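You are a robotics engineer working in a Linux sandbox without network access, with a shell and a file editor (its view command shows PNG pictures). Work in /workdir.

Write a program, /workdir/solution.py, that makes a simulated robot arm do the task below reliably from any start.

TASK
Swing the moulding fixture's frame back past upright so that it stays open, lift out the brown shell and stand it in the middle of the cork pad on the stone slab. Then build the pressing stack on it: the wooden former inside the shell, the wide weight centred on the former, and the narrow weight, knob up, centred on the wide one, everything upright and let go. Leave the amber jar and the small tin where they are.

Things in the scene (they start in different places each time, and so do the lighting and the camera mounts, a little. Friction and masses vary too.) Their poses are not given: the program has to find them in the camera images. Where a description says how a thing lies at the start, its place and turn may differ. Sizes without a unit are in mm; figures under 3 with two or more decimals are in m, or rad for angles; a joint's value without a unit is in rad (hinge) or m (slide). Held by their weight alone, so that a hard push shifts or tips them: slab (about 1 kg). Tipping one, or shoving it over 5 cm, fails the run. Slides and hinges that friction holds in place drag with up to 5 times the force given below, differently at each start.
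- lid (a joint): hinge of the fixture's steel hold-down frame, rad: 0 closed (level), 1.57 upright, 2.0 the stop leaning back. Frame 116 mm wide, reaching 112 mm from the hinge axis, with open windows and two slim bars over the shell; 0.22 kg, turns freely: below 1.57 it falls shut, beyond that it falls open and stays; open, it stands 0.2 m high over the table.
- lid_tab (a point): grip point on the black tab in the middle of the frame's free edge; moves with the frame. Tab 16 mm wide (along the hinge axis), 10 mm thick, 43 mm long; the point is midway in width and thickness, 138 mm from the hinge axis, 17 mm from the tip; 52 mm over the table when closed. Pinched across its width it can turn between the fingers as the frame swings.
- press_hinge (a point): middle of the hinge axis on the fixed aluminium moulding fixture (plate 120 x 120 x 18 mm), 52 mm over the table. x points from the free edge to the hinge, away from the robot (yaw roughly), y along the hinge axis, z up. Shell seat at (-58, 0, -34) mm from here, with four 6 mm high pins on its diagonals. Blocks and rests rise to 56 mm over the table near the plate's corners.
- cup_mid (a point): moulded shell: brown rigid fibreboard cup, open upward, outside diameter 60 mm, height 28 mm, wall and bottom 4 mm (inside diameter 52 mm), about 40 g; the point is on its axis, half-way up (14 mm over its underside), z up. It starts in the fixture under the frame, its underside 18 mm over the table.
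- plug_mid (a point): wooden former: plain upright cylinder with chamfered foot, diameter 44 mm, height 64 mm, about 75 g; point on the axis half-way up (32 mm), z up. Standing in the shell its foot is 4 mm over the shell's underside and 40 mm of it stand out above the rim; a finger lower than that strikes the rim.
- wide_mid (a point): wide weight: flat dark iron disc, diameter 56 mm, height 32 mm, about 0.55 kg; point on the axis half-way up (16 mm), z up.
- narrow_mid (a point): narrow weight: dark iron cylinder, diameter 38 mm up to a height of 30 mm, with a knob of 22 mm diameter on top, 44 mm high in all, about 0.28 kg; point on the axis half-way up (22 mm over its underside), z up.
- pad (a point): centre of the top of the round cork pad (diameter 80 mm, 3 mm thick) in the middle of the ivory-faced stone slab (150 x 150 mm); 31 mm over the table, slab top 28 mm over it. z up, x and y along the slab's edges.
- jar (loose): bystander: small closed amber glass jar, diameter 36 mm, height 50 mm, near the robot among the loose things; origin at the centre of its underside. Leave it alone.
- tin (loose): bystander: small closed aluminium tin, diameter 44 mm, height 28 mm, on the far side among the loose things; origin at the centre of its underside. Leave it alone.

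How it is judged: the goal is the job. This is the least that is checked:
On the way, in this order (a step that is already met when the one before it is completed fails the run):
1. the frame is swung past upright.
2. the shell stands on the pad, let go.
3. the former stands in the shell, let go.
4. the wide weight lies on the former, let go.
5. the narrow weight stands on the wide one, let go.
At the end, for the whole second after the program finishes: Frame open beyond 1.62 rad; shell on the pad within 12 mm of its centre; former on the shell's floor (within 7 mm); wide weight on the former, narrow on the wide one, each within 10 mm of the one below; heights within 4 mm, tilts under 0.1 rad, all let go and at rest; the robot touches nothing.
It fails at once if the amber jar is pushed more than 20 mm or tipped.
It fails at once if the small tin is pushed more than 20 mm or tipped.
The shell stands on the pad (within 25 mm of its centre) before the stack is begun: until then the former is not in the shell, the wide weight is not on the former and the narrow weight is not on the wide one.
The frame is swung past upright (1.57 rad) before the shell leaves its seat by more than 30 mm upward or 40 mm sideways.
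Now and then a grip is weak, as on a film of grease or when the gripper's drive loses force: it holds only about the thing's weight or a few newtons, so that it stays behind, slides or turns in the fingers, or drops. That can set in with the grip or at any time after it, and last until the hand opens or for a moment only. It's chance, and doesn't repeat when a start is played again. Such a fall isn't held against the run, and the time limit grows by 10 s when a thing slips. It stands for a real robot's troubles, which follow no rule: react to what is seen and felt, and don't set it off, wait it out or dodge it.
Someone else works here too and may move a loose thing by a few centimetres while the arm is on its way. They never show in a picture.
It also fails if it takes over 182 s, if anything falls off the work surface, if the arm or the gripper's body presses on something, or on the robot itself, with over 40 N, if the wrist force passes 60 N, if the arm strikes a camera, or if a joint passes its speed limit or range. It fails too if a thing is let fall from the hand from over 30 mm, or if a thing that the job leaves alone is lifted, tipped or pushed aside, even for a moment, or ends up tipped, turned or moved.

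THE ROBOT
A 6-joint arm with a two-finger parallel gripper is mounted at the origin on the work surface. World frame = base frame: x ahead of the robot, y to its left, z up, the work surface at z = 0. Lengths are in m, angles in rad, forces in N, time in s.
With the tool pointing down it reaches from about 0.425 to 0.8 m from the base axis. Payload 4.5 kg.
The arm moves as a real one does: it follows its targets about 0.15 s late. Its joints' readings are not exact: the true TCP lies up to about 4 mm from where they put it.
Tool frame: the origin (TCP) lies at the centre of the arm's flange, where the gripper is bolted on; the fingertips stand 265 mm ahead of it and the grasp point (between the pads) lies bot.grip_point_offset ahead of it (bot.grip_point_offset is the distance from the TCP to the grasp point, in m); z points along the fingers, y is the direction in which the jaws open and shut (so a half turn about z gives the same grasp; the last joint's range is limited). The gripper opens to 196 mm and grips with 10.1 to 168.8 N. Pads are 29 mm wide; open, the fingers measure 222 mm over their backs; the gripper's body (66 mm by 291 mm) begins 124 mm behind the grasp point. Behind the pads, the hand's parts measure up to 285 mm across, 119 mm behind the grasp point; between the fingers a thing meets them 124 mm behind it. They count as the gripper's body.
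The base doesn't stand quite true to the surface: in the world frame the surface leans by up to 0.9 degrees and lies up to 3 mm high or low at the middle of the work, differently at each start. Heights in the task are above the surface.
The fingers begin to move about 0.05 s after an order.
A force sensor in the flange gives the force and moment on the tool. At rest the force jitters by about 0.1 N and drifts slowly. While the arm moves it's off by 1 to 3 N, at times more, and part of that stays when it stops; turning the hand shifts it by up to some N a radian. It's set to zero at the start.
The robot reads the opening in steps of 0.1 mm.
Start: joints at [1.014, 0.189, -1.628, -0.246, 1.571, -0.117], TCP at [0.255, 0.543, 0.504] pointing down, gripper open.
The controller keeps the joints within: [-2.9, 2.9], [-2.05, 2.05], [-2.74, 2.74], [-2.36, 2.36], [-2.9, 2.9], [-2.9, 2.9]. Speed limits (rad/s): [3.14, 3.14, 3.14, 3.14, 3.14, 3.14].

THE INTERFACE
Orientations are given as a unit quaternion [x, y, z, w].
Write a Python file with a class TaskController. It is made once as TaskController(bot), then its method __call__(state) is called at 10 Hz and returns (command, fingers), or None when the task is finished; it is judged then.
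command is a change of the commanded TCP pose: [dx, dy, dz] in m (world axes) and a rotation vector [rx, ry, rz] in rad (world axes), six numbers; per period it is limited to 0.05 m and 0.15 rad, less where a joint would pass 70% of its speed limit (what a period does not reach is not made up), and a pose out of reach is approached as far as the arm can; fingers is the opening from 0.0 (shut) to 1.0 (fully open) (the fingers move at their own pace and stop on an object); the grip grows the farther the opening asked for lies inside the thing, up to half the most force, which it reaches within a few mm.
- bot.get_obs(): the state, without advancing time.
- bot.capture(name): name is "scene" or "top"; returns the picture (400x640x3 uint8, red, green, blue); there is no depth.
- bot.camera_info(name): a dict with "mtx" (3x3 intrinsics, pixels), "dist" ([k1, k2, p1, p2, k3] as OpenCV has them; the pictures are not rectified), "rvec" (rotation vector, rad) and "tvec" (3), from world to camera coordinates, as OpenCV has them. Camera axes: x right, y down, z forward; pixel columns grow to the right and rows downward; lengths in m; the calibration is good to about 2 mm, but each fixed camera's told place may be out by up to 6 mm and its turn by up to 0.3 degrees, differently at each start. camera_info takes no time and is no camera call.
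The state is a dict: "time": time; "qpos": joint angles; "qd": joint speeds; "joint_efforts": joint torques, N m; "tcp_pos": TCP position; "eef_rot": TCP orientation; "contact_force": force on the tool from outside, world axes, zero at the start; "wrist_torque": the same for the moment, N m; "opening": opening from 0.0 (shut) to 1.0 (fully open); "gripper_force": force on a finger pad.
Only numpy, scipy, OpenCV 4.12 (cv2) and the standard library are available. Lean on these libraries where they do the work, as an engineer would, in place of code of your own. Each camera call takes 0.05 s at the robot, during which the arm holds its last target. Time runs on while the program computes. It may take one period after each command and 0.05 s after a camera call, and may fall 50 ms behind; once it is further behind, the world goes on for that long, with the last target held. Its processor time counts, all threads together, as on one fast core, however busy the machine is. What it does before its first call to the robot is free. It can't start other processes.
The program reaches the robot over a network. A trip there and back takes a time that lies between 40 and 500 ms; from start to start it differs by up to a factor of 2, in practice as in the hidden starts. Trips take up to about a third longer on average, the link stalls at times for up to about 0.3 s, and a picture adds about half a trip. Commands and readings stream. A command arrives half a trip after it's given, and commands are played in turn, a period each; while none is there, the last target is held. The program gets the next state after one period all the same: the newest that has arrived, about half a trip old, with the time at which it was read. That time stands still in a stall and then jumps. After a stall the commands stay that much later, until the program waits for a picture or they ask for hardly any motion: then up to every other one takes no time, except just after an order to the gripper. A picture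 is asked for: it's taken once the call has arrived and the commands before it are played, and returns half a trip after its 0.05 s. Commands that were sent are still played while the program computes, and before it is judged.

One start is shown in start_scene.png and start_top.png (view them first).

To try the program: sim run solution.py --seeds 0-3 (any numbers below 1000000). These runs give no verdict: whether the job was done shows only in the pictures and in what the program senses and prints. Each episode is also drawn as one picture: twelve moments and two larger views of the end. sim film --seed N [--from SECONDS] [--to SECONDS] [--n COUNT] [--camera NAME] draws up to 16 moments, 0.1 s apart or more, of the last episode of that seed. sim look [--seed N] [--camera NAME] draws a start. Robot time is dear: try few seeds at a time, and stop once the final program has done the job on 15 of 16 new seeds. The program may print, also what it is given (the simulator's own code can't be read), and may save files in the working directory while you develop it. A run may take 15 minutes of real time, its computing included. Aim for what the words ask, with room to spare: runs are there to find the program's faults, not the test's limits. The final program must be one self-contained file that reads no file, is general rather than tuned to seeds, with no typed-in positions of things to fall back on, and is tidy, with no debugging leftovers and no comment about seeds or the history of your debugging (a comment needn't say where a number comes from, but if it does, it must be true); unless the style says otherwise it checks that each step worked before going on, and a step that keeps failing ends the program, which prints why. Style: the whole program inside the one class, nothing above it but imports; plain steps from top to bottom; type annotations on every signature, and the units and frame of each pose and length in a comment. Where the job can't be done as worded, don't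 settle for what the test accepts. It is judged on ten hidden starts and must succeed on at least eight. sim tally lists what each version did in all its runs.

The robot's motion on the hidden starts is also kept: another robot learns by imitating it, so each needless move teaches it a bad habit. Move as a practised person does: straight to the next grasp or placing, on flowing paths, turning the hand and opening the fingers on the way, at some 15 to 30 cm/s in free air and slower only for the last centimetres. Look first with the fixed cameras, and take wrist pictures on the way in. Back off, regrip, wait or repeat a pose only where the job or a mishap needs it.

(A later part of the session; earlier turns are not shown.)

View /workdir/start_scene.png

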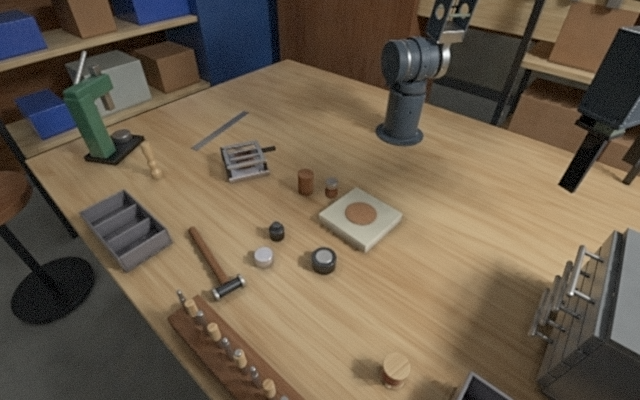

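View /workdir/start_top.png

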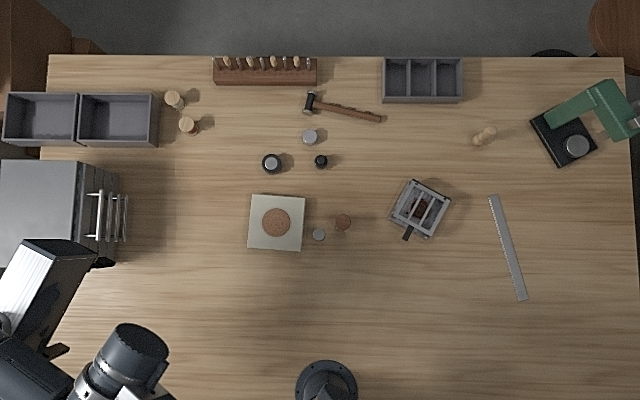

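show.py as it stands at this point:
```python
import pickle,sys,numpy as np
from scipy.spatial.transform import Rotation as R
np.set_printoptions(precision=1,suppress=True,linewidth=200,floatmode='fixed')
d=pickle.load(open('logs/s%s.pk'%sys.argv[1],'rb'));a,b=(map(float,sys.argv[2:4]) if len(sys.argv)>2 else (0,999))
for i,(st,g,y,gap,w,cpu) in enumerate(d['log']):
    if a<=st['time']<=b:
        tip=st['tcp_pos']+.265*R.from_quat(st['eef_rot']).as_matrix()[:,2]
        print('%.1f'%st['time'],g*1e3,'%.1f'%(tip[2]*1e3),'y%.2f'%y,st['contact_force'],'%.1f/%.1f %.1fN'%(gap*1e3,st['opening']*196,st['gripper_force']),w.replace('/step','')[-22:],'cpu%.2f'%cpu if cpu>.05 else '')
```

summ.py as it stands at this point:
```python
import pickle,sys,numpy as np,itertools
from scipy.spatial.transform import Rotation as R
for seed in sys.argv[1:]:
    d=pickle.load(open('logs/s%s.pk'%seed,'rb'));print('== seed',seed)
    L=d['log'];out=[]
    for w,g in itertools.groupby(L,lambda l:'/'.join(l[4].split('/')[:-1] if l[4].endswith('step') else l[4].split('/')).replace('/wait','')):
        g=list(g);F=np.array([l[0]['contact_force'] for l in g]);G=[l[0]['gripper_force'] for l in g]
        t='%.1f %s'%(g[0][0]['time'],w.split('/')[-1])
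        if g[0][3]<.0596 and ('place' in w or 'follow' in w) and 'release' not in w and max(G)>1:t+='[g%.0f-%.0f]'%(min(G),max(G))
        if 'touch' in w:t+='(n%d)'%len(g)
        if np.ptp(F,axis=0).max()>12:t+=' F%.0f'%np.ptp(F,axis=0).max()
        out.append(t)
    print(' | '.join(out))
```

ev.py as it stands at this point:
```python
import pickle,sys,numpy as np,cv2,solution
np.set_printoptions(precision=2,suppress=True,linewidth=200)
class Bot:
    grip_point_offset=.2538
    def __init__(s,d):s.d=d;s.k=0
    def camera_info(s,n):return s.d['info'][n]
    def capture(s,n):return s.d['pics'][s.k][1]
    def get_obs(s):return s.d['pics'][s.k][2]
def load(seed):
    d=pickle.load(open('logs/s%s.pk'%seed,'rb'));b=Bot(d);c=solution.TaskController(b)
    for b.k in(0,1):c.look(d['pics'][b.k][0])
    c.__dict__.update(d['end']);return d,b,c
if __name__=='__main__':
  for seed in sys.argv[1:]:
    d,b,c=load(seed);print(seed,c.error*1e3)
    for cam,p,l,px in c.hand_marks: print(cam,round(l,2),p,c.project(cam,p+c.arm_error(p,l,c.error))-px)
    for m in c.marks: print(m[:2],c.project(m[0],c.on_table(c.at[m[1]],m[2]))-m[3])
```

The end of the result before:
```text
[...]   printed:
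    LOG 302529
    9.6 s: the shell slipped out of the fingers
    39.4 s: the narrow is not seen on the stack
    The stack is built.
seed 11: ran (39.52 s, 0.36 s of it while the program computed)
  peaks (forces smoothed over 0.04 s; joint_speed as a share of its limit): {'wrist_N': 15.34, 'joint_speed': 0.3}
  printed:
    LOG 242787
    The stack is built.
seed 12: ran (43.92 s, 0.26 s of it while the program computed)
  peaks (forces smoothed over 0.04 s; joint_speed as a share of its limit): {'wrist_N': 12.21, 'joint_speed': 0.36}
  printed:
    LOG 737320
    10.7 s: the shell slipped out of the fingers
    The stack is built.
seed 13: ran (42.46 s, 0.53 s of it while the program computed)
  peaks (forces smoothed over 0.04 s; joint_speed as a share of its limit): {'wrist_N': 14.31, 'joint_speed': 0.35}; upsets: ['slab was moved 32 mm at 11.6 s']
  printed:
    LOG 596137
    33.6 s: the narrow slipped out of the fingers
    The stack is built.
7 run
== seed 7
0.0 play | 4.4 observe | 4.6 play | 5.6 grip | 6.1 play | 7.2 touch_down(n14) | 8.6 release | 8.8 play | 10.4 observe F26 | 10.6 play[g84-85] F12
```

```bash
cd /workdir; python3 show.py 7 8 12; echo; python3 show.py 10 8.6 9.8; echo; python3 show.py 12 9.8 10.9; echo;  python3 show.py 13 32.4 34.4; echo; python3 show.py 2 45 47; python3 summ.py 2 10 12 13
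```

View /workdir/pics/film_44_2.png

View /workdir/pics/film_51_7.png

```text
8.0 [644.4 -47.8   7.7] 10.7 y0.45 [ 0.9 -2.8 -6.4] 54.8/55.4 27.1N _down/lower/touch_down 
8.1 [644.4 -47.8   7.1] 9.2 y0.45 [ 0.2 -2.6 -6.7] 54.8/55.4 27.1N _down/lower/touch_down 
8.2 [644.4 -47.8   6.5] 8.2 y0.45 [ 0.3 -3.4 -7.1] 54.8/55.4 27.1N _down/lower/touch_down 
8.3 [644.4 -47.8   5.9] 7.4 y0.45 [ 0.7 -3.2 -6.5] 54.8/55.4 27.1N _down/lower/touch_down 
8.4 [644.4 -47.8   5.3] 6.7 y0.45 [ 0.7 -2.7 -6.2] 54.8/55.4 27.1N _down/lower/touch_down 
8.5 [644.4 -47.8   6.7] 6.7 y0.45 [-1.3 -2.8  0.6] 54.8/55.4 27.2N _down/lower/touch_down 
8.6 [644.4 -47.8   6.7] 6.6 y0.45 [-2.7 -2.6  6.2] 74.0/55.4 27.2N own/lower/release/wait 
8.7 [644.4 -47.8   6.7] 6.6 y0.45 [-2.9 -2.4  6.6] 74.0/55.4 27.2N own/lower/release/wait 
8.8 [644.4 -47.8  10.0] 6.4 y0.45 [ 0.1 -2.9 -0.1] 74.0/64.4 0.0N open_frame/travel/play 
8.9 [644.4 -47.8  19.7] 6.1 y0.45 [ 0.1 -2.7 -0.1] 74.0/72.8 0.0N open_frame/travel/play 
9.0 [644.4 -47.8  35.8] 6.2 y0.45 [ 0.4 -2.0 -0.3] 40.0/73.9 0.0N open_frame/travel/play 
9.1 [640.5 -49.6  52.3] 9.5 y0.44 [ 0.8 -2.3 -1.8] 40.0/74.0 0.0N open_frame/travel/play 
9.2 [628.3 -55.3  67.4] 19.2 y0.40 [ 0.3 -2.8 -2.6] 40.0/65.0 0.0N open_frame/travel/play 
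9.3 [609.2 -64.1  79.4] 33.0 y0.35 [ 1.4 -2.1 -8.3] 40.0/53.9 84.4N open_frame/travel/play 
9.4 [588.3 -73.8  87.1] 48.9 y0.29 [ 1.7 -2.4 -6.6] 40.0/53.9 84.4N open_frame/travel/play 
9.5 [567.0 -83.7  92.2] 64.5 y0.23 [ 3.3 -0.5 -6.6] 40.0/53.9 84.4N open_frame/travel/play 
9.6 [545.3 -93.8  95.2] 76.6 y0.17 [ 1.1 -1.2 -4.6] 40.0/53.9 84.4N open_frame/travel/play 
9.7 [ 523.6 -103.9   96.6] 84.9 y0.11 [ 1.1 -3.0 -5.7] 40.0/53.9 84.4N open_frame/travel/play 
9.8 [ 501.8 -114.0   96.2] 90.1 y0.05 [ 0.9 -2.4 -5.7] 40.0/53.9 84.4N open_frame/travel/play 
9.9 [ 480.2 -124.0   93.9] 93.5 y-0.01 [ 1.0 -4.2 -5.4] 40.0/53.9 84.4N open_frame/travel/play 
10.0 [ 462.2 -132.4   89.6] 95.0 y-0.07 [ 0.1 -2.9 -6.6] 40.0/53.9 84.4N open_frame/travel/play 
10.1 [ 450.0 -138.0   83.7] 94.8 y-0.10 [-0.1 -3.4 -6.6] 40.0/53.9 84.4N open_frame/travel/play 
10.2 [ 444.4 -140.6   77.1] 92.6 y-0.12 [-0.4 -3.4 -6.2] 40.0/53.9 84.4N open_frame/travel/play 
10.3 [ 443.8 -140.9   73.9] 88.4 y-0.12 [-2.3 -4.2 -7.5] 40.0/53.9 84.4N open_frame/travel/play 
10.4 [ 443.8 -140.9   73.9] 82.8 y-0.12 [-1.8 -4.9 -6.1] 40.0/53.9 84.4N pen_frame/observe/wait 
10.5 [ 443.8 -140.9   73.9] 80.1 y-0.12 [-3.1  1.5 19.8] 40.0/53.9 84.4N pen_frame/observe/wait 
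10.6 [ 448.6 -141.1   77.4] 79.8 y-0.12 [-7.9  5.8 37.9] 40.0/53.9 84.5N me/descend/follow/play cpu0.12
11.1 [ 445.9 -141.1   70.2] 79.8 y-0.12 [-8.8  6.2 40.8] 40.0/53.9 84.5N me/descend/follow/play 
11.2 [ 444.3 -141.2   60.0] 79.6 y-0.12 [-12.1   7.8  50.2] 40.0/53.9 84.5N me/descend/follow/play 

8.7 [499.9 136.5  28.1] 32.7 y-0.51 [ 3.3  2.1 -0.7] 57.7/86.0 0.0N pick/grip/wait 
8.8 [499.9 136.5  28.1] 29.5 y-0.51 [ 2.5  2.2 -0.6] 57.7/86.0 0.0N pick/grip/wait 
8.9 [499.9 136.5  28.1] 28.4 y-0.51 [2.7 1.9 0.1] 57.7/70.6 0.0N pick/grip/wait 
9.0 [499.9 136.5  31.6] 27.9 y-0.51 [-6.0 -2.0 11.3] 57.7/59.8 31.5N stack/travel/play 
9.1 [499.9 136.5  41.8] 28.0 y-0.51 [-5.7 -1.1 12.1] 57.7/59.3 67.5N stack/travel/play 
9.2 [500.0 136.3  59.1] 28.3 y-0.51 [ 2.7 -2.6 -2.8] 57.7/58.8 1.8N stack/travel/play 
9.3 [500.8 133.7  82.6] 33.7 y-0.51 [ 2.9  1.8 -3.9] 57.7/58.3 4.9N stack/travel/play 
9.4 [503.2 125.9 108.8] 46.1 y-0.51 [ 3.2  1.8 -2.5] 57.7/58.3 1.9N stack/travel/play 
9.5 [505.2 119.6 120.9] 62.9 y-0.51 [ 2.8  2.2 -2.9] 57.7/57.7 0.0N stack/travel/play 
9.6 [505.2 119.6 120.9] 88.0 y-0.51 [ 3.3  2.6 -0.2] 86.0/57.7 0.0N recover/release/wait 
9.7 [505.2 119.6 120.9] 108.4 y-0.51 [3.9 2.1 2.3] 86.0/58.0 0.0N recover/release/wait 
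9.8 [505.2 119.6 120.9] 117.5 y-0.51 [3.5 1.4 2.1] 86.0/71.4 0.0N recover/release/wait 

9.8 [ 634.5 -173.3   28.5] 30.4 y0.01 [ 0.1  2.4 -0.8] 57.7/86.0 0.0N pick/grip/wait 
9.9 [ 634.5 -173.3   28.5] 29.1 y0.01 [-0.0  1.9  0.0] 57.7/77.1 0.0N pick/grip/wait 
10.0 [ 634.5 -173.3   28.5] 28.7 y0.01 [-0.1  1.8  0.7] 57.7/61.0 0.1N pick/grip/wait 
10.1 [ 634.5 -173.3   31.9] 28.7 y0.01 [-0.3  2.7  1.9] 57.7/59.4 73.8N stack/travel/play 
10.2 [ 634.5 -173.3   41.9] 28.6 y0.01 [0.5 4.2 0.5] 57.7/59.0 18.7N stack/travel/play 
10.3 [ 634.4 -172.9   58.0] 28.3 y0.01 [ 1.1  2.3 -0.7] 57.7/58.3 3.7N stack/travel/play 
10.4 [ 633.5 -165.1   74.5] 30.6 y0.01 [-0.8  2.2 -2.1] 57.7/58.3 1.0N stack/travel/play 
10.5 [ 631.4 -146.5   89.9] 40.6 y0.01 [-1.0  2.1 -0.9] 57.7/58.3 1.0N stack/travel/play 
10.6 [ 630.0 -134.2   95.7] 55.6 y0.01 [-0.1  0.9 -0.9] 57.7/57.8 0.0N stack/travel/play 
10.7 [ 630.0 -134.2   95.7] 71.7 y0.01 [-1.1 -1.3 -0.6] 86.0/57.7 0.0N recover/release/wait 
10.8 [ 630.0 -134.2   95.7] 86.3 y0.01 [1.0 2.4 2.4] 86.0/57.7 0.0N recover/release/wait 

32.4 [653.7  66.3   5.0] 26.9 y0.90 [2.1 1.2 0.8] 64.0/64.0 0.0N ck/descend/follow/play 
32.5 [653.7  66.3   5.0] 15.9 y0.90 [ 2.5  1.4 -0.0] 64.0/64.0 0.0N pick/grip/wait 
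32.6 [653.7  66.3   5.0] 8.4 y0.90 [ 2.0  1.0 -0.5] 36.9/64.0 0.0N pick/grip/wait 
32.7 [653.7  66.3   5.0] 5.8 y0.90 [0.9 1.8 0.5] 36.9/64.0 0.0N pick/grip/wait 
32.8 [653.7  66.3   5.0] 5.4 y0.90 [1.1 1.1 0.7] 36.9/50.3 0.0N pick/grip/wait 
32.9 [653.7  66.3   5.0] 5.4 y0.90 [0.2 1.0 1.1] 36.9/38.4 0.6N pick/grip/wait 
33.0 [653.7  66.3   8.5] 5.4 y0.90 [0.3 1.3 2.0] 36.9/37.4 23.0N stack/travel/play 
33.1 [653.7  66.3  18.7] 5.4 y0.90 [0.8 2.1 1.3] 36.9/37.4 23.8N stack/travel/play 
33.2 [653.6  66.5  35.9] 5.5 y0.90 [ 2.6  1.7 -0.6] 36.9/37.7 7.7N stack/travel/play 
33.3 [653.0  69.9  59.5] 10.5 y0.90 [ 0.6  1.5 -3.2] 36.9/37.6 7.4N stack/travel/play 
33.4 [651.1  80.0  85.1] 23.0 y0.90 [ 0.3  1.0 -3.0] 36.9/37.3 6.2N stack/travel/play 
33.5 [649.6  88.0  96.2] 41.9 y0.90 [ 1.0 -0.3 -2.2] 36.9/37.0 0.0N stack/travel/play 
33.6 [649.6  88.0  96.2] 65.3 y0.90 [1.7 0.6 1.6] 64.0/36.9 0.0N recover/release/wait 
33.7 [649.6  88.0  96.2] 85.2 y0.90 [1.4 3.3 1.4] 64.0/37.2 0.0N recover/release/wait 
33.8 [649.6  88.0  96.2] 93.7 y0.90 [0.4 1.4 2.8] 64.0/50.5 0.0N recover/release/wait 
33.9 [649.6  88.0  99.4] 95.2 y0.90 [1.2 1.6 0.2] 64.0/62.6 0.0N pick/travel/play 
34.0 [649.8  86.8 108.4] 95.4 y0.90 [ 1.3  1.3 -0.3] 64.0/63.9 0.0N pick/travel/play 
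34.1 [650.8  81.3 113.5] 96.8 y0.90 [ 1.5  1.3 -0.6] 64.0/64.0 0.0N pick/travel/play 
34.2 [652.2  74.3 108.8] 101.5 y0.90 [ 1.5  2.1 -1.5] 64.0/64.0 0.0N pick/travel/play 
34.3 [653.2  68.9  95.0] 109.3 y0.90 [0.1 0.8 1.4] 64.0/64.0 0.0N pick/travel/play 

45.0 [ 472.5 -251.3  137.3] 169.8 y1.15 [-0.4 -1.3 -0.3] 64.0/64.0 0.0N ck/descend/follow/play 
45.1 [ 472.5 -251.3  133.9] 157.2 y1.15 [-0.3  0.4 -0.3] 64.0/64.0 0.0N ck/descend/follow/play 
45.2 [ 472.5 -251.3  133.9] 145.9 y1.15 [-1.3 -0.6  0.2] 64.0/64.0 0.0N pick/grip/wait 
45.3 [ 472.5 -251.3  133.9] 138.0 y1.15 [-0.4  0.3 -0.6] 36.9/64.0 0.0N pick/grip/wait 
45.4 [ 472.5 -251.3  133.9] 134.2 y1.15 [-0.0  0.3 -1.1] 36.9/64.0 0.0N pick/grip/wait 
45.5 [ 472.5 -251.3  133.9] 133.5 y1.15 [-0.1 -0.4 -0.6] 36.9/53.5 0.0N pick/grip/wait 
45.6 [ 472.5 -251.3  133.9] 133.5 y1.15 [ 0.4 -0.5  0.1] 36.9/39.0 0.0N pick/grip/wait 
45.7 [ 472.5 -251.3  133.9] 133.5 y1.15 [ 0.5 -0.7  1.0] 36.9/37.2 5.3N pick/grip/wait 
45.8 [ 472.5 -251.3  133.9] 133.5 y1.15 [ 0.7 -0.3  1.4] 36.9/37.1 7.9N pick/grip/wait 
45.9 [ 472.5 -251.3  133.9] 133.5 y1.15 [ 0.4 -0.7  1.9] 36.9/37.1 8.0N pick/grip/wait 
46.0 [ 472.5 -251.3  133.9] 133.5 y1.15 [ 0.6 -0.5  2.5] 36.9/37.1 8.0N pick/grip/wait 
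46.1 [ 472.5 -251.3  133.9] 133.5 y1.15 [ 0.3 -0.7  3.0] 36.9/37.1 8.0N pick/grip/wait 
46.2 [ 472.5 -251.3  133.9] 133.5 y1.15 [ 0.6 -0.5  3.6] 36.9/37.1 8.0N pick/grip/wait 
46.3 [ 472.5 -251.3  133.9] 133.4 y1.15 [ 0.6 -0.7  3.8] 36.9/37.1 8.0N pick/grip/wait 
46.4 [ 472.5 -251.3  133.9] 133.4 y1.15 [ 0.6 -0.4  4.7] 36.9/37.1 8.0N pick/grip/wait 
46.5 [ 472.5 -251.3  133.9] 133.4 y1.15 [ 0.2 -0.3  4.9] 36.9/37.1 8.0N pick/grip/wait 
46.6 [ 472.5 -251.3  133.9] 133.4 y1.15 [ 0.5 -0.6  5.1] 36.9/37.1 8.0N pick/grip/wait 
46.7 [ 472.5 -251.3  133.9] 133.4 y1.15 [ 0.5 -0.5  5.3] 36.9/37.1 8.0N pick/grip/wait 
46.8 [ 472.5 -251.3  133.9] 133.4 y1.15 [ 0.6 -0.5  5.0] 64.0/37.1 8.0N recover/release/wait 
46.9 [ 472.5 -251.3  133.9] 133.4 y1.15 [ 0.8 -0.5  5.1] 64.0/37.1 8.0N recover/release/wait 
47.0 [ 472.5 -251.3  133.9] 132.8 y1.15 [ 0.6 -1.0 -0.3] 64.0/47.6 0.0N recover/release/wait 
== seed 2
0.0 play | 2.6 observe | 2.8 play | 3.6 grip | 4.1 play[g16-18] F18 | 5.9 open_frame | 6.1 release | 6.4 play | 8.1 grip | 8.6 play | 11.2 observe | 11.4 play[g41-41] | 12.0 touch_down(n10) | 13.0 release | 13.2 play | 15.3 observe | 15.5 play | 16.5 grip | 17.0 play | 19.0 observe | 19.3 touch_down(n15) | 21.1 release | 21.3 play | 22.8 observe | 23.0 play | 23.7 grip | 24.2 play F14 | 25.6 observe | 25.8 touch_down(n14) | 27.4 release | 27.6 play | 29.1 observe | 29.3 play | 30.2 grip | 30.6 play | 32.1 observe | 32.4 touch_down(n15) | 34.0 release | 34.3 play | 35.0 withdraw | 35.2 release | 35.5 play | 39.0 recover | 39.2 play | 43.0 observe | 43.3 play | 44.1 observe | 44.3 play | 45.2 grip | 46.8 release | 47.1 play | 50.8 recover | 51.0 play | 54.8 observe | 55.0 play | 55.8 grip | 56.3 play | 57.1 observe | 57.3 touch_down(n15) | 59.0 release | 59.1 play | 59.8 withdraw | 60.0 release | 60.3 play | 63.7 recover | 63.9 play | 67.7 observe | 67.9 play | 68.8 grip | 69.3 play | 69.9 
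== seed 10
0.0 play | 3.2 observe | 3.4 play | 4.2 grip | 4.6 play[g10-20] F25 | 6.4 open_frame | 6.6 release | 6.9 play | 8.6 grip | 9.0 play F16 | 9.6 release | 9.9 play | 11.1 grip | 11.6 play | 14.4 observe | 14.6 touch_down(n12) | 15.9 release | 16.1 play | 18.1 observe | 18.3 play | 19.2 grip | 19.7 play | 21.6 observe | 21.8 touch_down(n19) | 23.9 release | 24.1 play | 26.1 observe | 26.3 play | 27.0 grip | 27.5 play | 29.4 observe | 29.6 touch_down(n9) | 30.6 release | 30.8 play | 32.7 observe | 33.0 play | 33.9 grip | 34.4 play | 36.1 observe | 36.3 touch_down(n17) | 38.1 release | 38.3 play | 39.0 withdraw | 39.2 release | 39.5 play | 43.4 recover | 43.5 
== seed 12
0.0 play | 4.1 observe | 4.3 play | 5.1 grip | 5.6 play[g14-17] F15 | 7.4 open_frame | 7.6 release | 7.9 play | 9.6 grip | 10.1 play | 10.7 release | 11.0 play | 12.1 grip | 12.6 play | 15.3 observe | 15.5 touch_down(n17) | 17.4 release | 17.6 play | 19.7 observe | 19.9 play | 20.9 grip | 21.4 play | 23.5 observe | 23.7 touch_down(n20) | 25.8 release | 26.0 play | 27.9 observe | 28.1 play | 28.9 grip | 29.4 play | 31.1 observe | 31.3 touch_down(n18) | 33.3 release | 33.7 play | 35.8 observe | 36.0 play | 36.9 grip | 37.4 play | 39.4 observe | 39.6 touch_down(n16) | 41.3 release | 41.5 play | 42.2 withdraw | 42.4 
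== seed 13
0.0 play | 4.1 observe | 4.3 play | 5.1 grip | 5.6 play[g17-17] F16 | 7.4 open_frame | 7.6 release | 7.9 play | 9.6 grip | 10.1 play | 12.6 observe | 12.8 play[g73-73] | 13.6 touch_down(n13) | 14.8 release | 15.1 play | 17.1 observe | 17.2 play | 18.2 grip | 18.7 play | 20.6 observe | 20.8 touch_down(n19) | 22.8 release | 23.3 play | 24.8 observe | 25.0 play | 25.9 grip | 26.4 play | 27.8 observe | 28.0 touch_down(n14) | 29.5 release | 29.7 play | 31.5 observe | 31.7 play | 32.5 grip | 33.0 play | 33.6 release | 33.9 play | 34.7 observe | 34.9 play | 35.7 grip | 36.2 play | 37.9 observe | 38.1 touch_down(n15) | 39.7 release | 40.0 play | 40.7 withdraw | 40.9
```

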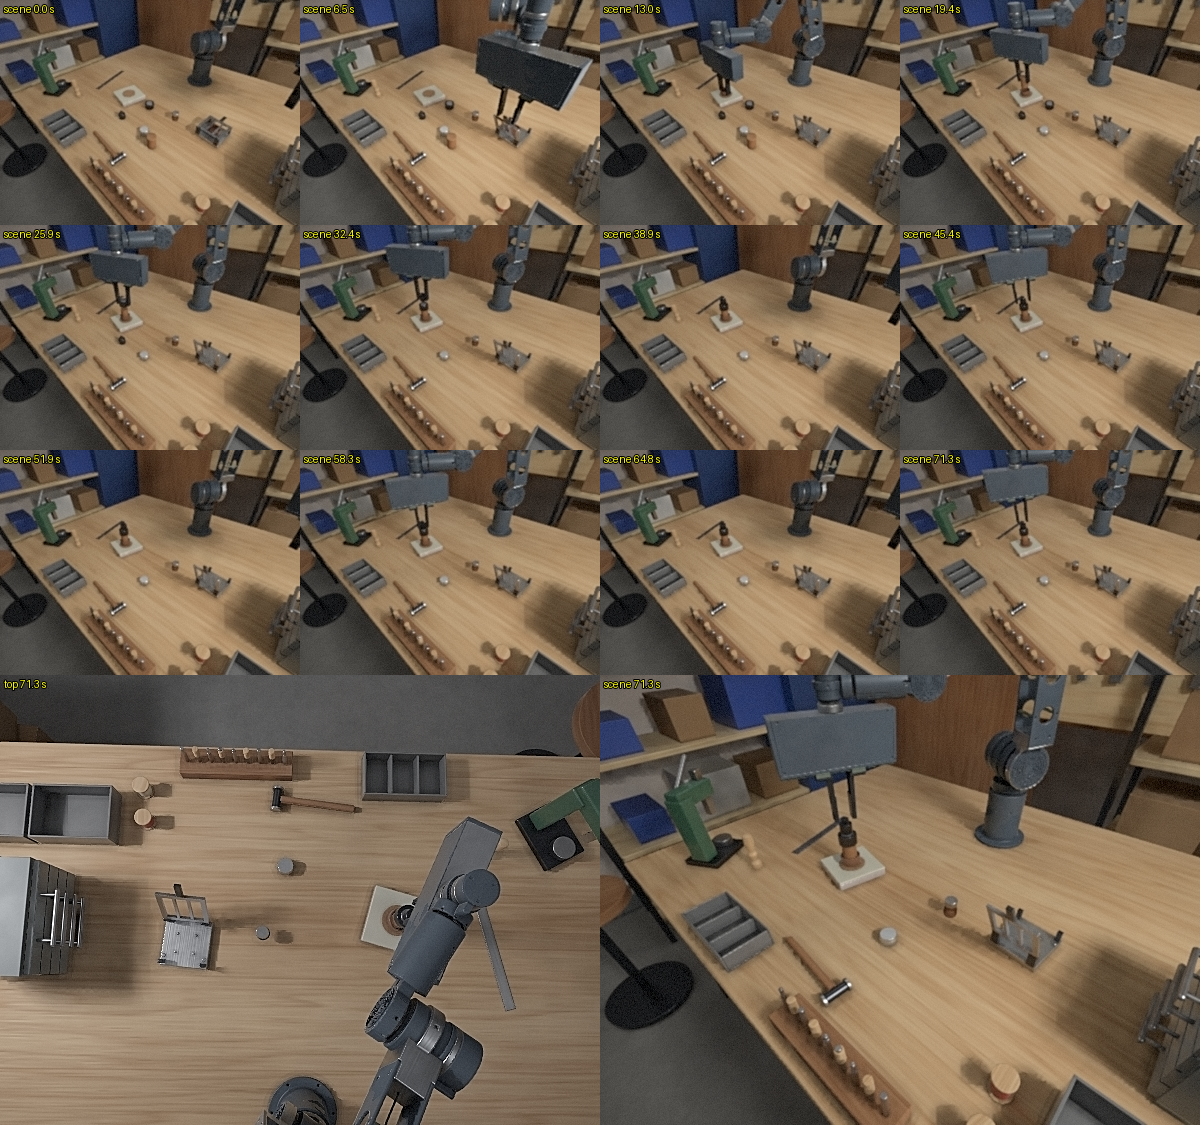

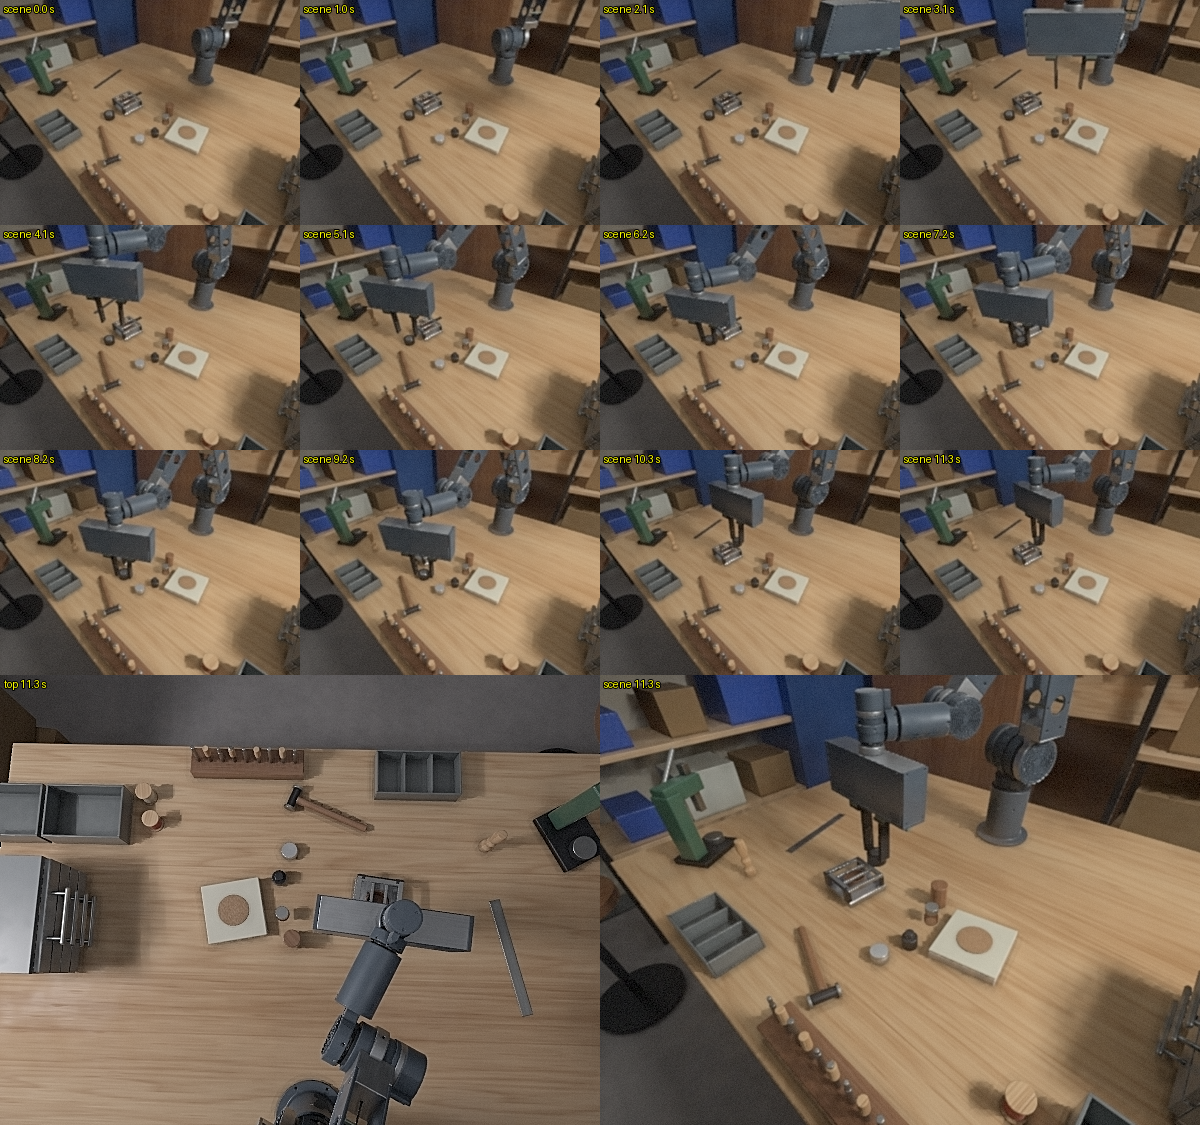

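```bash
cd /workdir; cat > ev5.py <<'E'
from ev import *
import copy
T=[]
for seed in sys.argv[1:]:
    d,b,c=load(seed)
    ks=[k for k,p in enumerate(d['pics']) if p[4]['stacked']==4 and p[4]['held'] is None][:3]
    for b.k in ks:
        cam,im,st,i,snap=d['pics'][b.k];c.__dict__.update(copy.deepcopy(snap));c.state=st;p=c.look(cam)
        s,sc,_=c.sight(p,'narrow',c.at['narrow'],3);s2,sc2,_=c.sight(p,'wide',c.at['wide'],3)
        o=c.outline(cam,c.parts('narrow'),1.5)
        print(seed,cam,'narrow',(s-c.at['narrow'])*1e3,'%.2f at spot %.2f'%(sc,c.match(p,'narrow',o,c.square(1,.5)).max()),'wide',(s2-c.at['wide'])*1e3,'%.2f'%sc2,(c.at['slab']-c.at['narrow'])*1e3)
        u=c.project(cam,c.on_table(c.at['narrow'],.11));M=np.float32([[5,0,120-5*u[0]],[0,5,160-5*u[1]]])
        z=cv2.warpAffine(im,M,(240,340),flags=cv2.INTER_CUBIC);z=(255*(z/255.)**.7).astype(np.uint8)
        for q in o[0]@M[:,:2].T+M[:,2]:cv2.circle(z,(int(q[0]),int(q[1])),1,(0,255,0),-1)
        T.append(z)
T+=[T[0]*0]*(-len(T)%7)
cv2.imwrite('z.png',np.vstack([np.hstack(T[i:i+7]) for i in range(0,len(T),7)])[...,::-1])
E
python3 ev5.py 2 10 1 3 8 9 11 12 13
```

View /workdir/z.png

```text
2 scene narrow [ -7.5 -12.5] 2.53 at spot 2.33 wide [ 0.47 -0.57] 3.37 [-0.12  0.76]
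2 top narrow [5.85 6.12] 2.55 at spot 2.36 wide [ 1.15 -0.94] 3.40 [-0.12  0.76]
2 scene narrow [ -8.18 -13.3 ] 2.57 at spot 2.37 wide [ 0.47 -0.57] 3.37 [-0.12  0.76]
10 scene narrow [-1.97 -8.78] 2.47 at spot 2.55 wide [ 1.42 -1.51] 2.65 [ 0.07 -0.03]
10 top narrow [ 1.14 -2.87] 2.48 at spot 2.47 wide [ 1.26 -3.37] 3.35 [ 0.07 -0.03]
10 scene narrow [-1.97 -8.78] 2.43 at spot 2.53 wide [ 1.35 -2.  ] 2.63 [ 0.07 -0.03]
1 scene narrow [-2.06  0.6 ] 2.63 at spot 2.61 wide [2.08 1.45] 2.98 [-1.49 -0.47]
3 scene narrow [-0.58  0.65] 2.93 at spot 2.93 wide [-0.46  0.52] 3.13 [-1.15 -0.05]
8 scene narrow [-0.81 -6.62] 2.32 at spot 2.32 wide [ 1.31 -3.67] 3.04 [0.72 3.  ]
9 scene narrow [ 1.64 -0.27] 2.79 at spot 2.80 wide [-0.75  0.2 ] 3.20 [-2.48 -0.34]
11 scene narrow [4.78 2.87] 2.71 at spot 2.72 wide [2.58 0.99] 2.73 [0.29 0.79]
12 scene narrow [-0.49 -0.27] 2.70 at spot 2.70 wide [2.72 1.55] 2.74 [-1.42  0.66]
13 scene narrow [0.23 0.27] 2.61 at spot 2.61 wide [-0.68 -0.73] 2.70 [-1.07 -0.27]
```

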